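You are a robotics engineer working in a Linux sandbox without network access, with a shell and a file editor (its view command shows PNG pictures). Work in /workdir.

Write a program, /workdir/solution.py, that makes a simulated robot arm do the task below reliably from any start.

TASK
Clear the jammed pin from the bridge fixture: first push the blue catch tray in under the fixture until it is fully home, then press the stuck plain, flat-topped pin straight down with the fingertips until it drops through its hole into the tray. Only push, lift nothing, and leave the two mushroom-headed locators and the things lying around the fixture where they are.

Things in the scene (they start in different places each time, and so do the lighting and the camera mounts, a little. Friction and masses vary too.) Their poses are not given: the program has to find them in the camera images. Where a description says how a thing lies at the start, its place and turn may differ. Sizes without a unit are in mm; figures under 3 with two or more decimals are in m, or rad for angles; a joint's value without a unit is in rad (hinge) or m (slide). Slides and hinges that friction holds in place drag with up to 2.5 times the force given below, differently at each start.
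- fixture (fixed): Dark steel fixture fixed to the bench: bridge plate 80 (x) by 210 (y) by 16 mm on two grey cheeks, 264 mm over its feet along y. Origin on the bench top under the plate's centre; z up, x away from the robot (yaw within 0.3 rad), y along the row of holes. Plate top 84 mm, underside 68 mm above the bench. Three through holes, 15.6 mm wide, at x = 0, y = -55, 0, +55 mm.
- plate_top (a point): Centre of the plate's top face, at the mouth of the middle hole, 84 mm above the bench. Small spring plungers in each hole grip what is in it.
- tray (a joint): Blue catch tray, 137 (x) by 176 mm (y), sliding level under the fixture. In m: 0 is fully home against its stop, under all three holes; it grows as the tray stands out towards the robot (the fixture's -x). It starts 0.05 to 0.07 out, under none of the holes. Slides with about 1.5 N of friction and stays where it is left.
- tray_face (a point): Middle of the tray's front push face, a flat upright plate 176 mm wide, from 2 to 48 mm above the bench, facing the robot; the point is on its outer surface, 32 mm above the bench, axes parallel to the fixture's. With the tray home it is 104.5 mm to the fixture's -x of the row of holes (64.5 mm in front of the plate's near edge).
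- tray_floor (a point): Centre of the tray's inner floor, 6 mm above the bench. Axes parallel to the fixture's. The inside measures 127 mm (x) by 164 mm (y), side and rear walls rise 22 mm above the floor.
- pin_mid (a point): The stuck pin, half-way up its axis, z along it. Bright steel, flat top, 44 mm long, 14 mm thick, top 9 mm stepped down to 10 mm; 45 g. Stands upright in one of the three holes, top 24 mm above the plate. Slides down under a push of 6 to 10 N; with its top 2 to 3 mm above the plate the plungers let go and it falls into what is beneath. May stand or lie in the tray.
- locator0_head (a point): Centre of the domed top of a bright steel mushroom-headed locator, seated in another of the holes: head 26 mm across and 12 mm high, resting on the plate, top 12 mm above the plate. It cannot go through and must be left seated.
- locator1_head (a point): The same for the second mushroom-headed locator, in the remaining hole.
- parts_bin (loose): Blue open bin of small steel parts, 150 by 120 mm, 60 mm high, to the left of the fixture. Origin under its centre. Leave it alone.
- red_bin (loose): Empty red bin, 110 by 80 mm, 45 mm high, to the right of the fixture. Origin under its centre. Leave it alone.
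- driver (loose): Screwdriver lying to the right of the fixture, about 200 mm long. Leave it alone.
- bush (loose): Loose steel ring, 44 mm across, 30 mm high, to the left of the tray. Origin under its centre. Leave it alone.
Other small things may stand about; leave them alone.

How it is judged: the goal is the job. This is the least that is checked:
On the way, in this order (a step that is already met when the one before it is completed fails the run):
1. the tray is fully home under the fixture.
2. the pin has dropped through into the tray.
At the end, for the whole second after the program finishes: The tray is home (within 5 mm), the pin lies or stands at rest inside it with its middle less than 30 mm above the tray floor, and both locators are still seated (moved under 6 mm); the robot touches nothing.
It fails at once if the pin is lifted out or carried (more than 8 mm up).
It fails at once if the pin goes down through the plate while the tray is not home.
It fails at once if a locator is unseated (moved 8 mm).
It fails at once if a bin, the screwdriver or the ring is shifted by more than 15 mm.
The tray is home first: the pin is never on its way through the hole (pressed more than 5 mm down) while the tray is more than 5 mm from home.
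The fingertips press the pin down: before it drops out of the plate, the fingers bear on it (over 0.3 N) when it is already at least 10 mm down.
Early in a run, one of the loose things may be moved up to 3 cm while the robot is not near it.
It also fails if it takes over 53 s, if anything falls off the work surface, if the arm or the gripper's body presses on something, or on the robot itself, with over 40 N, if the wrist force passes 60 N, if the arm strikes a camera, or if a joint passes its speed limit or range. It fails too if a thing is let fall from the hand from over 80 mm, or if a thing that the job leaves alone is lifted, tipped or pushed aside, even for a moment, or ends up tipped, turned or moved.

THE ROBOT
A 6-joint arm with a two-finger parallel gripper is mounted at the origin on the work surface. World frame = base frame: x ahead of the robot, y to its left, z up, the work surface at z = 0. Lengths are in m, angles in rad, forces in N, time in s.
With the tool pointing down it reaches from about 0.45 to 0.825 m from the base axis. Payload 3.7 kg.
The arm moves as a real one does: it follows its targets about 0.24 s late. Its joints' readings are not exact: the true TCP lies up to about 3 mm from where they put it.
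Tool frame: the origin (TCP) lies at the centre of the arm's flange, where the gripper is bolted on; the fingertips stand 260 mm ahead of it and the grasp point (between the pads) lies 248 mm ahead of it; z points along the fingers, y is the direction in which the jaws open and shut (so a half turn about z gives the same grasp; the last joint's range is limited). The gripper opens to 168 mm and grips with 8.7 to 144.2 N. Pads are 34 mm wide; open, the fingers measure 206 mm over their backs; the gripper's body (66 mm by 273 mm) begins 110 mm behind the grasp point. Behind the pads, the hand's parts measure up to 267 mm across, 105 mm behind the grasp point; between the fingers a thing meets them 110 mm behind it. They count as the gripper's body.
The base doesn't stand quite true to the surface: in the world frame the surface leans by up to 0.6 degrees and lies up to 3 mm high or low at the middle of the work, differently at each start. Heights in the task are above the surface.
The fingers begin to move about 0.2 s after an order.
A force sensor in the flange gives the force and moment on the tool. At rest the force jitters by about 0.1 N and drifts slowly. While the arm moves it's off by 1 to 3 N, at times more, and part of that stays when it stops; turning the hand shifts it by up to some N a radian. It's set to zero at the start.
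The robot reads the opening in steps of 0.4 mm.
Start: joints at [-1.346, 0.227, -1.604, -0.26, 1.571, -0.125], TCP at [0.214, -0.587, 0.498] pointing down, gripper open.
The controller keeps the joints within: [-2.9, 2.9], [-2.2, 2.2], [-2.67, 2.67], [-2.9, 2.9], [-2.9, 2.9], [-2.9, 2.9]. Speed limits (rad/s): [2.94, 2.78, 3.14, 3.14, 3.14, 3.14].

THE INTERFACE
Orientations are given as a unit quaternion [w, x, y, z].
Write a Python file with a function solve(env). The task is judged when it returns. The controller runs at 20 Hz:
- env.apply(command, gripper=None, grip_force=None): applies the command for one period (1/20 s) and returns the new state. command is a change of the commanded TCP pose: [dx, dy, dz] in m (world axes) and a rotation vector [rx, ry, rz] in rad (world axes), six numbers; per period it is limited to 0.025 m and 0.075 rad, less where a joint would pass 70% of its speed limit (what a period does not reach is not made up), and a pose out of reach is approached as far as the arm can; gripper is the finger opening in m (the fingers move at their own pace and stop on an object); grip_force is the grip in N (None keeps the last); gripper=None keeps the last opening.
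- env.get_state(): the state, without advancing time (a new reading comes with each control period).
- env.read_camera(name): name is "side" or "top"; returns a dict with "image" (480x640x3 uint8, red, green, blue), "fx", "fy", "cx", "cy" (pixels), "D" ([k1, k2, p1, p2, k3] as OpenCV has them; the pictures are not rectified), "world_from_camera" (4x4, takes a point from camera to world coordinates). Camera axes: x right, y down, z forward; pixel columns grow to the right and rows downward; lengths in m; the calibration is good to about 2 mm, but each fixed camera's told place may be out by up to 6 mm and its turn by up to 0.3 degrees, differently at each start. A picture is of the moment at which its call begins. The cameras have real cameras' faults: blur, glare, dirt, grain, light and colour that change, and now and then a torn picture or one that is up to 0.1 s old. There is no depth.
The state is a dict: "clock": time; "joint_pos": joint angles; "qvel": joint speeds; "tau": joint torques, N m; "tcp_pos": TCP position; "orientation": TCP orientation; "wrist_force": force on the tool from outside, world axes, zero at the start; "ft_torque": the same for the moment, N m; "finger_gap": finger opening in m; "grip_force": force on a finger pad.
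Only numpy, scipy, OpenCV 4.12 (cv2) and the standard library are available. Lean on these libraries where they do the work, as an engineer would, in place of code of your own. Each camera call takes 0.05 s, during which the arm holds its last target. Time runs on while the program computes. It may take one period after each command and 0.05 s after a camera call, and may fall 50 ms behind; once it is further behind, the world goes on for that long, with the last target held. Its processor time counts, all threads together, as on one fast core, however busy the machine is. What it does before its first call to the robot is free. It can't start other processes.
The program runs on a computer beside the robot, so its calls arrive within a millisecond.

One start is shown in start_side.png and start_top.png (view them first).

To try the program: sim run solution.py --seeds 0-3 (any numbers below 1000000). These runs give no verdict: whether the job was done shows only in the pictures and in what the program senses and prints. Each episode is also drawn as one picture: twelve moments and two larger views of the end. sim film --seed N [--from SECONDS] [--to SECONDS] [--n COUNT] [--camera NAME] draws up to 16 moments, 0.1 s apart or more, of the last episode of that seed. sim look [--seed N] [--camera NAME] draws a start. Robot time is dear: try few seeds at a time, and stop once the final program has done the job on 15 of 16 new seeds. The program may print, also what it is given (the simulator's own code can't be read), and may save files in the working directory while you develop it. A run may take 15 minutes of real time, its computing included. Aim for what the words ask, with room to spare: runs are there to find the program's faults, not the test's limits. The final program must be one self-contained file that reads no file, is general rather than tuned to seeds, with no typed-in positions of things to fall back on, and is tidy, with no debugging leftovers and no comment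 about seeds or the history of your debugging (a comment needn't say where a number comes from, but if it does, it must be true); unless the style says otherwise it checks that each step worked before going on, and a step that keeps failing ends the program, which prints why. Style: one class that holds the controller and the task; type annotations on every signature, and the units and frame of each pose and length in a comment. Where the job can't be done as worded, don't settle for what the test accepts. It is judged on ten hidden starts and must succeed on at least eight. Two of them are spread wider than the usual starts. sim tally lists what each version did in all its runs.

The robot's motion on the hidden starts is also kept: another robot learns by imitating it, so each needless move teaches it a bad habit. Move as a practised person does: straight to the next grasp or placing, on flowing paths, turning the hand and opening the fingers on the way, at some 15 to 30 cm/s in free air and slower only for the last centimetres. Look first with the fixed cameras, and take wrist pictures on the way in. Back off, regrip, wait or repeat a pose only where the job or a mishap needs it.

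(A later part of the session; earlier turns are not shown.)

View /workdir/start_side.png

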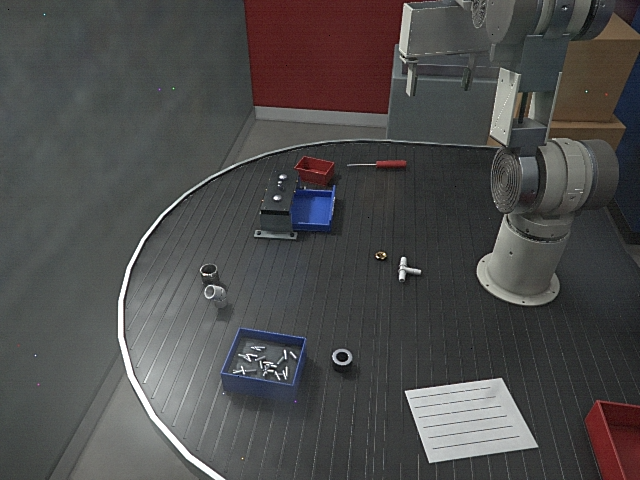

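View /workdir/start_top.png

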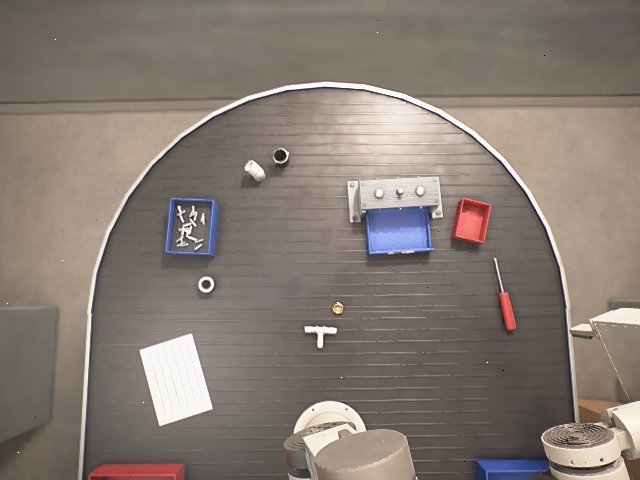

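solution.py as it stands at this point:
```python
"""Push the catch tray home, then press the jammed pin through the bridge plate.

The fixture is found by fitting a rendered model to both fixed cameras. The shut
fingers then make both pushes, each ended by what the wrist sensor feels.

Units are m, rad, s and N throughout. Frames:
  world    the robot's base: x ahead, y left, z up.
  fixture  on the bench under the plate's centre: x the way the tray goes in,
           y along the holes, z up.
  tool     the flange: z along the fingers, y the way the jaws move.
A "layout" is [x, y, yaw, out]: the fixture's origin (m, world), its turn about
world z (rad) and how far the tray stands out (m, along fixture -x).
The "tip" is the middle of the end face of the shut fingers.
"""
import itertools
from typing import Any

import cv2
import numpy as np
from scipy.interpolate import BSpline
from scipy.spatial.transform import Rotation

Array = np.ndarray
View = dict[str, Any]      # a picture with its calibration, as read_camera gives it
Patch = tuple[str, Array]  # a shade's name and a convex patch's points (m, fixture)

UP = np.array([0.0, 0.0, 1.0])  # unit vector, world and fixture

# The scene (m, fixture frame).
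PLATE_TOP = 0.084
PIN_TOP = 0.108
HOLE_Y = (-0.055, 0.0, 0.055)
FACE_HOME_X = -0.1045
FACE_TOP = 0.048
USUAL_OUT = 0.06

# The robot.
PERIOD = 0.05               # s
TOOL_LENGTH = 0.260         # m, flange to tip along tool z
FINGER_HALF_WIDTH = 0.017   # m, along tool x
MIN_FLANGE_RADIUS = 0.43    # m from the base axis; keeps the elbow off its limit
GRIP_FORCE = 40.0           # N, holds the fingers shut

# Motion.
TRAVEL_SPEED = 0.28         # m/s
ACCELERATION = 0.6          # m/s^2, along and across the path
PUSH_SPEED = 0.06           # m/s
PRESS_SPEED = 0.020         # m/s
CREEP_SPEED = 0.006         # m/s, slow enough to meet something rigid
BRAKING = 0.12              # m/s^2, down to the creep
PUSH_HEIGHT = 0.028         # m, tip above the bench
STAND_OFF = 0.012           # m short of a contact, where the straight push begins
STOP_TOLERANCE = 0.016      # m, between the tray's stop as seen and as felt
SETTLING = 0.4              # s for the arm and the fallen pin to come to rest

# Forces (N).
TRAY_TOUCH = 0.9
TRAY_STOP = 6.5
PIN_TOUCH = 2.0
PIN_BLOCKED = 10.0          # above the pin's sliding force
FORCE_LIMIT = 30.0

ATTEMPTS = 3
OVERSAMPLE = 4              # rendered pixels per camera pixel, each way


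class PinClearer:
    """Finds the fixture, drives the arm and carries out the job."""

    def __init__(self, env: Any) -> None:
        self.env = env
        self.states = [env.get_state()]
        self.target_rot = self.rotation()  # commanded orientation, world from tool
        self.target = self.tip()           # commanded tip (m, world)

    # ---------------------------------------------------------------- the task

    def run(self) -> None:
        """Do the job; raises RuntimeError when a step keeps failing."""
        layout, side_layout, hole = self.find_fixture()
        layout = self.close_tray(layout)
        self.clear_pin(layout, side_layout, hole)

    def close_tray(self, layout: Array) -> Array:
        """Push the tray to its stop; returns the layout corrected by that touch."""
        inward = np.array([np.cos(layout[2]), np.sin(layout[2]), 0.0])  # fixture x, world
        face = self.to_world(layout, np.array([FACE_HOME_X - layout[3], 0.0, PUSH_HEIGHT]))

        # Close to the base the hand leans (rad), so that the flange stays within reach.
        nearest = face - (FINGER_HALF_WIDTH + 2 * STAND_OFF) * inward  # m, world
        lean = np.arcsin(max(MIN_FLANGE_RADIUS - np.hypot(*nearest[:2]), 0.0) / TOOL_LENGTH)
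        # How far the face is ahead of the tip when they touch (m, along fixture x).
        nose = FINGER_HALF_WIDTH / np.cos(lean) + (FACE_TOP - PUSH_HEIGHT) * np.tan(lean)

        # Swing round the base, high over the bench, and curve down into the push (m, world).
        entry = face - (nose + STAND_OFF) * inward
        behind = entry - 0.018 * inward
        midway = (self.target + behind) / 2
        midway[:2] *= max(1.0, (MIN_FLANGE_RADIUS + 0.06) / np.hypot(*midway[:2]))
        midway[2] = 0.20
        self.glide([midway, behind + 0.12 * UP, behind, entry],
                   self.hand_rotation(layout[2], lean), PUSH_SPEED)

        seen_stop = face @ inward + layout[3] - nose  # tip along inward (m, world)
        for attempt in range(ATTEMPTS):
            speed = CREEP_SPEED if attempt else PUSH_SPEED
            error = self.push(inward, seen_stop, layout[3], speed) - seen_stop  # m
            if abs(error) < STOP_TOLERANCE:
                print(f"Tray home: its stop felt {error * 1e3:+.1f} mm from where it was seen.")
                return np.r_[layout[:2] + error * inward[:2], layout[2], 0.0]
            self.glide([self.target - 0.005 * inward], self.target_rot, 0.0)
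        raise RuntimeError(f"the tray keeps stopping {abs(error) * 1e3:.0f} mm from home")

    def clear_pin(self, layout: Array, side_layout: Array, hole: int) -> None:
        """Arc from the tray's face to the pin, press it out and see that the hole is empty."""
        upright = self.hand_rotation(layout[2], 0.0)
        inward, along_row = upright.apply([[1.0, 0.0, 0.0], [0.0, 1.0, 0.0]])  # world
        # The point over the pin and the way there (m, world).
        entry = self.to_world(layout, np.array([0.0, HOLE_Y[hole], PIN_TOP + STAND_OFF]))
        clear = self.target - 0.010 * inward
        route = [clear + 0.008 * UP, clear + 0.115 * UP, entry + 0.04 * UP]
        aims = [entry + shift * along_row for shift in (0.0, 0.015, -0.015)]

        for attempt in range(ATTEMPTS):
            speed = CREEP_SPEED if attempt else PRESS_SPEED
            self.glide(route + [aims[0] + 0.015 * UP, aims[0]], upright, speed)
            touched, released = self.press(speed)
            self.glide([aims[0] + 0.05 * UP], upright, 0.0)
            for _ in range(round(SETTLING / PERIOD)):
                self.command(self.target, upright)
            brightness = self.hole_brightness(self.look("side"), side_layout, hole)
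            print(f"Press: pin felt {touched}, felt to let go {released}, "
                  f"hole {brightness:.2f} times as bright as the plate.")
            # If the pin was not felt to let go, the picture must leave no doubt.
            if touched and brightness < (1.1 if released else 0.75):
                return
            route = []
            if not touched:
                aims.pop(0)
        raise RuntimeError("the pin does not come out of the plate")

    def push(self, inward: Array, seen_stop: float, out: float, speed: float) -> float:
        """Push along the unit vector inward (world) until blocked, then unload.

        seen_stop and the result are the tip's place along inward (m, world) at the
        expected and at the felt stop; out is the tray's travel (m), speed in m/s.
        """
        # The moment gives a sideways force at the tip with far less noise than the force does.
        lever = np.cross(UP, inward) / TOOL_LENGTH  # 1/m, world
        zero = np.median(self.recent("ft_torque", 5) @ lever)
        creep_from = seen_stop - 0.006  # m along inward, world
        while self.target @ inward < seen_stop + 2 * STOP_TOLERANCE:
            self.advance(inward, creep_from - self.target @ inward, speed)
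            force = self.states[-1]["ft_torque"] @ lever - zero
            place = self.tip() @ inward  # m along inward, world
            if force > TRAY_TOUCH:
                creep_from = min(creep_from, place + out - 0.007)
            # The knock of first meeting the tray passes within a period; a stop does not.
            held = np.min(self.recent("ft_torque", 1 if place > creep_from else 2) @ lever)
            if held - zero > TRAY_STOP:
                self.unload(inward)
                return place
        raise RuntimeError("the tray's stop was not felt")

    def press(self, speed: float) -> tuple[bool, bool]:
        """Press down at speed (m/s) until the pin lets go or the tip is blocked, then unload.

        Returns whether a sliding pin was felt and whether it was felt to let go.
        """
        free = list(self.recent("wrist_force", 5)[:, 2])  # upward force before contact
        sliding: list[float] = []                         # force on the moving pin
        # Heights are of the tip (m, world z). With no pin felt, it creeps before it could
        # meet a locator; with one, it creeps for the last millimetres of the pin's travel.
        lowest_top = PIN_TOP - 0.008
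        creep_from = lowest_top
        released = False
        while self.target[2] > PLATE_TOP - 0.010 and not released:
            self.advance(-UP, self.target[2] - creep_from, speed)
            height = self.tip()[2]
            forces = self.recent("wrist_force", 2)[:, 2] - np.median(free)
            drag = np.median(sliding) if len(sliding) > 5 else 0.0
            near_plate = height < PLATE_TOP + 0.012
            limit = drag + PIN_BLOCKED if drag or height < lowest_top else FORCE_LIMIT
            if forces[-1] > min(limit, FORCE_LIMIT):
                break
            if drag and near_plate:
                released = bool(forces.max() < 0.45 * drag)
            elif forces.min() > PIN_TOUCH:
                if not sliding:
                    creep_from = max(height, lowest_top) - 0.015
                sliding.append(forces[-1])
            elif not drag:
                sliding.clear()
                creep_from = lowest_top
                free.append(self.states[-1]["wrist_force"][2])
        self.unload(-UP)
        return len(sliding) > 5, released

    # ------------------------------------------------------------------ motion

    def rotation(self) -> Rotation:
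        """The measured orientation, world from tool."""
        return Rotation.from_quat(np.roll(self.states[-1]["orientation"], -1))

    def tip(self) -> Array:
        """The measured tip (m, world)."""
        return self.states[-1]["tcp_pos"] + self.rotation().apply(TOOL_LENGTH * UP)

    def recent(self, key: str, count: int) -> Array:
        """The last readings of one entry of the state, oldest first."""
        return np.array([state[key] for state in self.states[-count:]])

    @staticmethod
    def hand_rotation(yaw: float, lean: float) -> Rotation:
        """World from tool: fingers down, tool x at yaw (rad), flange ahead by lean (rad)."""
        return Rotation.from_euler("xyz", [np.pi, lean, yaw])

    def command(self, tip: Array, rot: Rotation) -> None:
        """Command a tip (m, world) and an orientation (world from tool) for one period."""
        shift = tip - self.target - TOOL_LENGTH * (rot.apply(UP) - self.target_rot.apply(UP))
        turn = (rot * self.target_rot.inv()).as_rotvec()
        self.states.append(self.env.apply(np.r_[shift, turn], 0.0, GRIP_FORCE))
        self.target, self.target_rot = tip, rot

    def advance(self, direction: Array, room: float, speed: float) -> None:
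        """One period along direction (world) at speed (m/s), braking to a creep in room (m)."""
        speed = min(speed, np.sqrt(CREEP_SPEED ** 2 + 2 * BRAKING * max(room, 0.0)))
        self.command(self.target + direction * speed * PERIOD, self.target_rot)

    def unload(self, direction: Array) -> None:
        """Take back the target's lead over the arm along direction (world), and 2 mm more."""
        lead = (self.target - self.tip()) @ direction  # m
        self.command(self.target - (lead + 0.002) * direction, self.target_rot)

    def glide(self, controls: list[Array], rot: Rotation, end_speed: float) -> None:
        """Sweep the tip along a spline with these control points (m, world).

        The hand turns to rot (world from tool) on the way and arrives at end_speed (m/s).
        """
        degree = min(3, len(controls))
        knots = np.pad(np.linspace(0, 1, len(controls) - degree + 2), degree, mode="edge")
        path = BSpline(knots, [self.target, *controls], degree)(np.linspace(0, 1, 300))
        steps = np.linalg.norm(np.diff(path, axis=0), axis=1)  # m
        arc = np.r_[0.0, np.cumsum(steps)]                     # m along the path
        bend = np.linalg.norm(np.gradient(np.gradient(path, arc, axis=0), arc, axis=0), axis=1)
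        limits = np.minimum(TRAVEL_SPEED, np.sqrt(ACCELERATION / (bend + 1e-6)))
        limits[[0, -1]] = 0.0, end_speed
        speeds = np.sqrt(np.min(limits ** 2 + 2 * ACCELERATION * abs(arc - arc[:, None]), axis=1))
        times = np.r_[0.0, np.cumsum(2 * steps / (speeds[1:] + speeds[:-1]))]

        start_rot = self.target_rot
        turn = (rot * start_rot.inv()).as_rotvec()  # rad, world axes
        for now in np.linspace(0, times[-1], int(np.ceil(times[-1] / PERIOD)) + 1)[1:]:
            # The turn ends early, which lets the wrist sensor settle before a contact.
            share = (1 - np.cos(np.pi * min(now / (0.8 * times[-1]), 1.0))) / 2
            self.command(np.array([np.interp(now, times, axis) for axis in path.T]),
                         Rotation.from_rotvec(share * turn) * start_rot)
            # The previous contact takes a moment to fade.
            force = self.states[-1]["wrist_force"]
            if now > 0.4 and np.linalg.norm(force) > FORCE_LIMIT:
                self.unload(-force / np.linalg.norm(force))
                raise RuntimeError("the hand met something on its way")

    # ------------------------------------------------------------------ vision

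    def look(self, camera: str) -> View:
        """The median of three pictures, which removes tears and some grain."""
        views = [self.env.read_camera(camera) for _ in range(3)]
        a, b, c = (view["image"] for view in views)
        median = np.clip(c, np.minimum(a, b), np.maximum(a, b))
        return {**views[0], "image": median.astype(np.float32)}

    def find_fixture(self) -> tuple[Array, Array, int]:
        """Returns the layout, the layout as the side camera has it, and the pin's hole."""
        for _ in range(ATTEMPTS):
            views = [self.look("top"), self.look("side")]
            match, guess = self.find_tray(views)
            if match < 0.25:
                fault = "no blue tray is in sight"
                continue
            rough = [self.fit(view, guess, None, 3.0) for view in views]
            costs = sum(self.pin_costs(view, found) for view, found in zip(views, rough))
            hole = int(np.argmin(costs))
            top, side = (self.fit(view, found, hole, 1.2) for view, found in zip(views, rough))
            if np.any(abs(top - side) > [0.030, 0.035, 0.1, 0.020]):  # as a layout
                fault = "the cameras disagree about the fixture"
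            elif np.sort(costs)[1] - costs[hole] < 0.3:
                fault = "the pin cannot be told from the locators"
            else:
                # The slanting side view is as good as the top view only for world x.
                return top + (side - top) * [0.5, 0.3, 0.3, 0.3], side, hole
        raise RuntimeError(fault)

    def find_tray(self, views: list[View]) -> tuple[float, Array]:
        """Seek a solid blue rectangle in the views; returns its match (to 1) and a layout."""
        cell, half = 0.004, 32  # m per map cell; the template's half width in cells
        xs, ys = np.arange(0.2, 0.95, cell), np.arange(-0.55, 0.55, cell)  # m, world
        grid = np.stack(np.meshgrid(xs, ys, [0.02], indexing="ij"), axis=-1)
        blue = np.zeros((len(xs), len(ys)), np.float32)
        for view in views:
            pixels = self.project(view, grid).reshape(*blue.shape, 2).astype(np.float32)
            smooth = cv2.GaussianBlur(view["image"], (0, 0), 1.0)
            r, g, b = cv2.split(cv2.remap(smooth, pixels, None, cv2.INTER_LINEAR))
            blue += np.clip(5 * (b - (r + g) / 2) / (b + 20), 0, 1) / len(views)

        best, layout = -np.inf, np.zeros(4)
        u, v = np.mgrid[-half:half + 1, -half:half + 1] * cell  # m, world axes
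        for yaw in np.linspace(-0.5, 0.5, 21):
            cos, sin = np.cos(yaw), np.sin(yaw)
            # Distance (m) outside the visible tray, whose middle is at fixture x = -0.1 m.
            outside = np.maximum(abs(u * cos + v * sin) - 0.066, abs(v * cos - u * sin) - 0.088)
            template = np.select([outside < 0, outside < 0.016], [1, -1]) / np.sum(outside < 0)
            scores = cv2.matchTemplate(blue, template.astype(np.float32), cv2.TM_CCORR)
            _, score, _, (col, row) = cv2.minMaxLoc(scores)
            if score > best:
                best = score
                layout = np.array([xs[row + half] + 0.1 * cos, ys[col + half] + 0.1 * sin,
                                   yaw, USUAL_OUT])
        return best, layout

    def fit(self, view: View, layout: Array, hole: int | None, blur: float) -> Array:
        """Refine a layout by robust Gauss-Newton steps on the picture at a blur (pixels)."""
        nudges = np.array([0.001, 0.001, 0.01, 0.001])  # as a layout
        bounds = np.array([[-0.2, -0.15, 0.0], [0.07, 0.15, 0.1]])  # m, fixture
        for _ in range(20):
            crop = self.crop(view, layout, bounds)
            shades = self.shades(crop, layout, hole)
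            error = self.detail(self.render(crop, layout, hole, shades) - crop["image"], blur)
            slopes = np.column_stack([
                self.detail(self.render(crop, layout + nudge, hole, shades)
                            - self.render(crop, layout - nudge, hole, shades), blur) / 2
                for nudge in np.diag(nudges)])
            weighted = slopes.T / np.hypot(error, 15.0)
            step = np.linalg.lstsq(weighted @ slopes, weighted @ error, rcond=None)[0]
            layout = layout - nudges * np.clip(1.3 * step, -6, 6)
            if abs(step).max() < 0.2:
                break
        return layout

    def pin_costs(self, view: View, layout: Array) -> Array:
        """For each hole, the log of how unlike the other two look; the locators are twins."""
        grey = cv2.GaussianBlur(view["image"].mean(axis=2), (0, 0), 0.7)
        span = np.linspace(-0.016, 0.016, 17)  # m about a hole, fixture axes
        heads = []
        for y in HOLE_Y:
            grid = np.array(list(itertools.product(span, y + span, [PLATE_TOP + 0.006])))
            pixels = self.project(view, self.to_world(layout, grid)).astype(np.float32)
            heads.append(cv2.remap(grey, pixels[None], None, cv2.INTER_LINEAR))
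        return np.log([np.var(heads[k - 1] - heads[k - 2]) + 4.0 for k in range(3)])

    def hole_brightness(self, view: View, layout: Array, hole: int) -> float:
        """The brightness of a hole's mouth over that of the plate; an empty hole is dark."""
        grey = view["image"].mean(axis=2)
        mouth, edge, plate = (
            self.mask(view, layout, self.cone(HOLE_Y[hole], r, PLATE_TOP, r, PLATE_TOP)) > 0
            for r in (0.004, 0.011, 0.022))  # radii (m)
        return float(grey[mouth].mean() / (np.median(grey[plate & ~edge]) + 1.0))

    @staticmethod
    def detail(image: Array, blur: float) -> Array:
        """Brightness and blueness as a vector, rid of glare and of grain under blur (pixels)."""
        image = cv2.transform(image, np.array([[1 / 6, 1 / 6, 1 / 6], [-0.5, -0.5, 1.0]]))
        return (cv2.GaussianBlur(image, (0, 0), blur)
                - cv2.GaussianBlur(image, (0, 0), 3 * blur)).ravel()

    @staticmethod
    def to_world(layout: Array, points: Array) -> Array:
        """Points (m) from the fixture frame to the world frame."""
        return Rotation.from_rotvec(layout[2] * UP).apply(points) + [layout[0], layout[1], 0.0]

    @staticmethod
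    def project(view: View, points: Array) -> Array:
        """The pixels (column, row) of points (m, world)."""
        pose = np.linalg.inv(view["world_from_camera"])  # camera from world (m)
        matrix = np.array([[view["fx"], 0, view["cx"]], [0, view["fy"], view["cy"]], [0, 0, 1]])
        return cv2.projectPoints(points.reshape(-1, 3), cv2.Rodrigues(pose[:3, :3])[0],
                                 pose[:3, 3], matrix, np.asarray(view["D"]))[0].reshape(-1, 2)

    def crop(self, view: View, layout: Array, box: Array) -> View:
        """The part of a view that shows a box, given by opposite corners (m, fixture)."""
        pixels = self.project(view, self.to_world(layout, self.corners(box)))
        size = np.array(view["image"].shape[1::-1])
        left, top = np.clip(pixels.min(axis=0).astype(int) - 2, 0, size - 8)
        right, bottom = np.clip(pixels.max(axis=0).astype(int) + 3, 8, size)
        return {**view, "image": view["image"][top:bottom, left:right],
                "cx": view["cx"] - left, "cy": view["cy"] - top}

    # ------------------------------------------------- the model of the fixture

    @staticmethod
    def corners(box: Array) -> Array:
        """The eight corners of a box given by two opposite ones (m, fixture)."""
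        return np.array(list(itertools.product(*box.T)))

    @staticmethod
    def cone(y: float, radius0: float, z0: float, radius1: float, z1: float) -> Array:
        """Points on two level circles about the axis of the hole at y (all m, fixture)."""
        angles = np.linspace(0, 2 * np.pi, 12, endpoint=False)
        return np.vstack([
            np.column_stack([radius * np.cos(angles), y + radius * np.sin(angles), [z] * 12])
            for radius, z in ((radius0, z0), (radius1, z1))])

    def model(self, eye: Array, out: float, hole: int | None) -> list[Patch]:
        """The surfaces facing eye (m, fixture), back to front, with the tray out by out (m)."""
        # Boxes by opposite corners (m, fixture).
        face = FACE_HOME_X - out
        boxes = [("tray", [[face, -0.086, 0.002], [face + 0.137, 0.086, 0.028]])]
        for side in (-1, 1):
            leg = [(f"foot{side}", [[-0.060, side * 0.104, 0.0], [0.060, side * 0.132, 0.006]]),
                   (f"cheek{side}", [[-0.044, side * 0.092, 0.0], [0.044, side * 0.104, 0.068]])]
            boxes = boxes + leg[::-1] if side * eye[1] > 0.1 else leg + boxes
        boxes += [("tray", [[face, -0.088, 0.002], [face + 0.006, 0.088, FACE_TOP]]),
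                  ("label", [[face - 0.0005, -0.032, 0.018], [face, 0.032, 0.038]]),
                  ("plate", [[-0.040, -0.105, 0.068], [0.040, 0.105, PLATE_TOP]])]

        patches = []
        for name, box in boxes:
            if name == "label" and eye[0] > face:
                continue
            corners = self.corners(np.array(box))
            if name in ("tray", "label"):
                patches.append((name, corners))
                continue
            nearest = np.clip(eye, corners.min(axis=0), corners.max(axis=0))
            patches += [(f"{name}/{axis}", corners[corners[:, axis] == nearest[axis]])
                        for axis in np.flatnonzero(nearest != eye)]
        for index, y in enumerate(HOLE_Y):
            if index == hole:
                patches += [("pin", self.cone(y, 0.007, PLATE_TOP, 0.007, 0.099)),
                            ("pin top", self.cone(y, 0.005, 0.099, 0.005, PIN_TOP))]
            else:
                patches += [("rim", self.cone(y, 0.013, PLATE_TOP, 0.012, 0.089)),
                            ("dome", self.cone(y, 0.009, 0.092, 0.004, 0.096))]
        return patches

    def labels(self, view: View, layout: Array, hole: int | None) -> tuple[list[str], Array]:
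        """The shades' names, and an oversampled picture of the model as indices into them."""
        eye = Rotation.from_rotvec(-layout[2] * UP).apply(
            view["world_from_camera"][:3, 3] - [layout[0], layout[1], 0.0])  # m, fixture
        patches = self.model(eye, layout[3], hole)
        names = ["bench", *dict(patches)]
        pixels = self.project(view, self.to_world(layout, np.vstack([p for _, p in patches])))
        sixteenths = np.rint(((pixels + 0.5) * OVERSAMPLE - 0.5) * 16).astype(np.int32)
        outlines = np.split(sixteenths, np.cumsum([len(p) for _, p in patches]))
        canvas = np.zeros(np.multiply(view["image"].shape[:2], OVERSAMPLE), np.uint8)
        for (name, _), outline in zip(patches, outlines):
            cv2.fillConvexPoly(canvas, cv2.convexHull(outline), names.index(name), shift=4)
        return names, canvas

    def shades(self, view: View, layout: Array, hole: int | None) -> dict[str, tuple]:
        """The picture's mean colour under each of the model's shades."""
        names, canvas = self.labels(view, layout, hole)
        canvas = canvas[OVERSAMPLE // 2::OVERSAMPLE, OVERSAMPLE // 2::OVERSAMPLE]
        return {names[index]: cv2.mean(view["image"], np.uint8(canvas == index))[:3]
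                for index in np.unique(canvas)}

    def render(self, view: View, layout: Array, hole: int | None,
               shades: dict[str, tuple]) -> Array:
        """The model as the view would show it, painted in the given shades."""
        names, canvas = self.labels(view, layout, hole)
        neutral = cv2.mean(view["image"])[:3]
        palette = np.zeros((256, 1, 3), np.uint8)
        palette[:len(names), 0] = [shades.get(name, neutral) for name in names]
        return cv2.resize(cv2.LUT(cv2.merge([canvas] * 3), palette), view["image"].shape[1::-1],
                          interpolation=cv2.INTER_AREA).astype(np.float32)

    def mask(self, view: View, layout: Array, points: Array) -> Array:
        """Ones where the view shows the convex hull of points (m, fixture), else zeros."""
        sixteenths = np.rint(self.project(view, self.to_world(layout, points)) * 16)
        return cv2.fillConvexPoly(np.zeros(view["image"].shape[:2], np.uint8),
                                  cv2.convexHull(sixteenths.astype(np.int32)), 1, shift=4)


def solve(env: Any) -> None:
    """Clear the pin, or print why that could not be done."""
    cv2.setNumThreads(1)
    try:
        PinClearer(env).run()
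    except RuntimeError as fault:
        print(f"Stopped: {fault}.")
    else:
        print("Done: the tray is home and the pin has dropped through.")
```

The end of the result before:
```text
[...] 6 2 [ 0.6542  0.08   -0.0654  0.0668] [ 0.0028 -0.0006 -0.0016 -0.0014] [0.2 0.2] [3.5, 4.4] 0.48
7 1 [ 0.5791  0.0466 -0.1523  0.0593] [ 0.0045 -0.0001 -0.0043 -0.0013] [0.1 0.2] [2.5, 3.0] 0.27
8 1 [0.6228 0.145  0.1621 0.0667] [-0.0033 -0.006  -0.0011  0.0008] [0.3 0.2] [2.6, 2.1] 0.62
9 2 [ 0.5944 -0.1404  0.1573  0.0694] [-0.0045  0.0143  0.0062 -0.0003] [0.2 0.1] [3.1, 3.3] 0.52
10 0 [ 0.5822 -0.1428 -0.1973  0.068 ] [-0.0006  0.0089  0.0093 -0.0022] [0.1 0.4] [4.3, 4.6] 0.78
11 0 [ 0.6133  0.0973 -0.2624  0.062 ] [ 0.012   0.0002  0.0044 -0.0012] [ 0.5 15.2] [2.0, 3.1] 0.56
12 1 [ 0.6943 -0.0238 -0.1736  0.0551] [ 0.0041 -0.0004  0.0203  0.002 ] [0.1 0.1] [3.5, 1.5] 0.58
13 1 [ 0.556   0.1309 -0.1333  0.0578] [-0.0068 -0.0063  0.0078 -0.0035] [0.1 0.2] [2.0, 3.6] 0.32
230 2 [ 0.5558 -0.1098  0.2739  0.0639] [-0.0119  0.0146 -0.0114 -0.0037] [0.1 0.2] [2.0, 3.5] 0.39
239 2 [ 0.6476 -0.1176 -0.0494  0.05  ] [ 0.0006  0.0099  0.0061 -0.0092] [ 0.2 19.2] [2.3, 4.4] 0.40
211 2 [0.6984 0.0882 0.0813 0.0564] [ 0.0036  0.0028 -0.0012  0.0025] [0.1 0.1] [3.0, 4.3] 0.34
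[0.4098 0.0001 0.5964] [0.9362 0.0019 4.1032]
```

```bash
cd /workdir; python3 - <<'E'
s=open('solution.py').read()
def rep(a,b):
    global s
    assert a in s,a
    s=s.replace(a,b)
rep("np.any(abs(top - side) > [0.030, 0.035, 0.1, 0.020]):  # as a layout","np.any(abs(top - side)[:3] > [0.030, 0.035, 0.1]):  # m, m, rad; world")
rep('''only for world x.
                return top + (side - top) * [0.5, 0.3, 0.3, 0.3]''','''only for world x,
                # and it sees the tray's face nearly edge-on.
                return top + (side - top) * [0.5, 0.3, 0.3, 0.0]''')
rep("place + out - 0.007","place + out - 0.010")
open('solution.py','w').write(s)
E
sim run solution.py --seeds 1000-1005
```

```text
seed 1000: ran (13.57 s, 0.32 s of it while the program computed)
  peaks (forces smoothed over 0.04 s; joint_speed as a share of its limit): {'wrist_N': 31.95, 'joint_speed': 0.31}
  printed:
    Tray home: its stop felt -1.7 mm from where it was seen.
    Press: pin felt True, felt to let go True, hole 0.11 times as bright as the plate.
    Done: the tray is home and the pin has dropped through.
seed 1001: ran (12.53 s, 0.28 s of it while the program computed)
  peaks (forces smoothed over 0.04 s; joint_speed as a share of its limit): {'wrist_N': 17.8, 'joint_speed': 0.33}
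  printed:
    Tray home: its stop felt +0.2 mm from where it was seen.
    Press: pin felt True, felt to let go True, hole 0.01 times as bright as the plate.
    Done: the tray is home and the pin has dropped through.
seed 1002: ran (12.47 s, 0.23 s of it while the program computed)
  peaks (forces smoothed over 0.04 s; joint_speed as a share of its limit): {'wrist_N': 27.61, 'joint_speed': 0.28}
  printed:
    Tray home: its stop felt -4.6 mm from where it was seen.
    Press: pin felt True, felt to let go True, hole 0.21 times as bright as the plate.
    Done: the tray is home and the pin has dropped through.
seed 1003: ran (13.23 s, 0.33 s of it while the program computed)
  peaks (forces smoothed over 0.04 s; joint_speed as a share of its limit): {'wrist_N': 28.93, 'joint_speed': 0.28}
  printed:
    Tray home: its stop felt +0.8 mm from where it was seen.
    Press: pin felt True, felt to let go True, hole 0.08 times as bright as the plate.
    Done: the tray is home and the pin has dropped through.
seed 1004: ran (12.67 s, 0.37 s of it while the program computed)
  peaks (forces smoothed over 0.04 s; joint_speed as a share of its limit): {'wrist_N': 26.92, 'joint_speed': 0.27}
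  printed:
    Tray home: its stop felt +3.0 mm from where it was seen.
    Press: pin felt True, felt to let go True, hole 0.05 times as bright as the plate.
    Done: the tray is home and the pin has dropped through.
seed 1005: ran (13.48 s, 0.28 s of it while the program computed)
  peaks (forces smoothed over 0.04 s; joint_speed as a share of its limit): {'wrist_N': 32.77, 'joint_speed': 0.28}
  printed:
    Tray home: its stop felt +4.4 mm from where it was seen.
    Press: pin felt True, felt to let go True, hole 0.13 times as bright as the plate.
    Done: the tray is home and the pin has dropped through.
seed 1000 drawn, picture: /workdir/pics/film_28_1000.png
seed 1001 drawn, picture: /workdir/pics/film_28_1001.png
seed 1002 drawn, picture: /workdir/pics/film_28_1002.png
seed 1003 drawn, picture: /workdir/pics/film_28_1003.png
seed 1004 drawn, picture: /workdir/pics/film_28_1004.png
seed 1005 drawn, picture: /workdir/pics/film_28_1005.png
6 run
```

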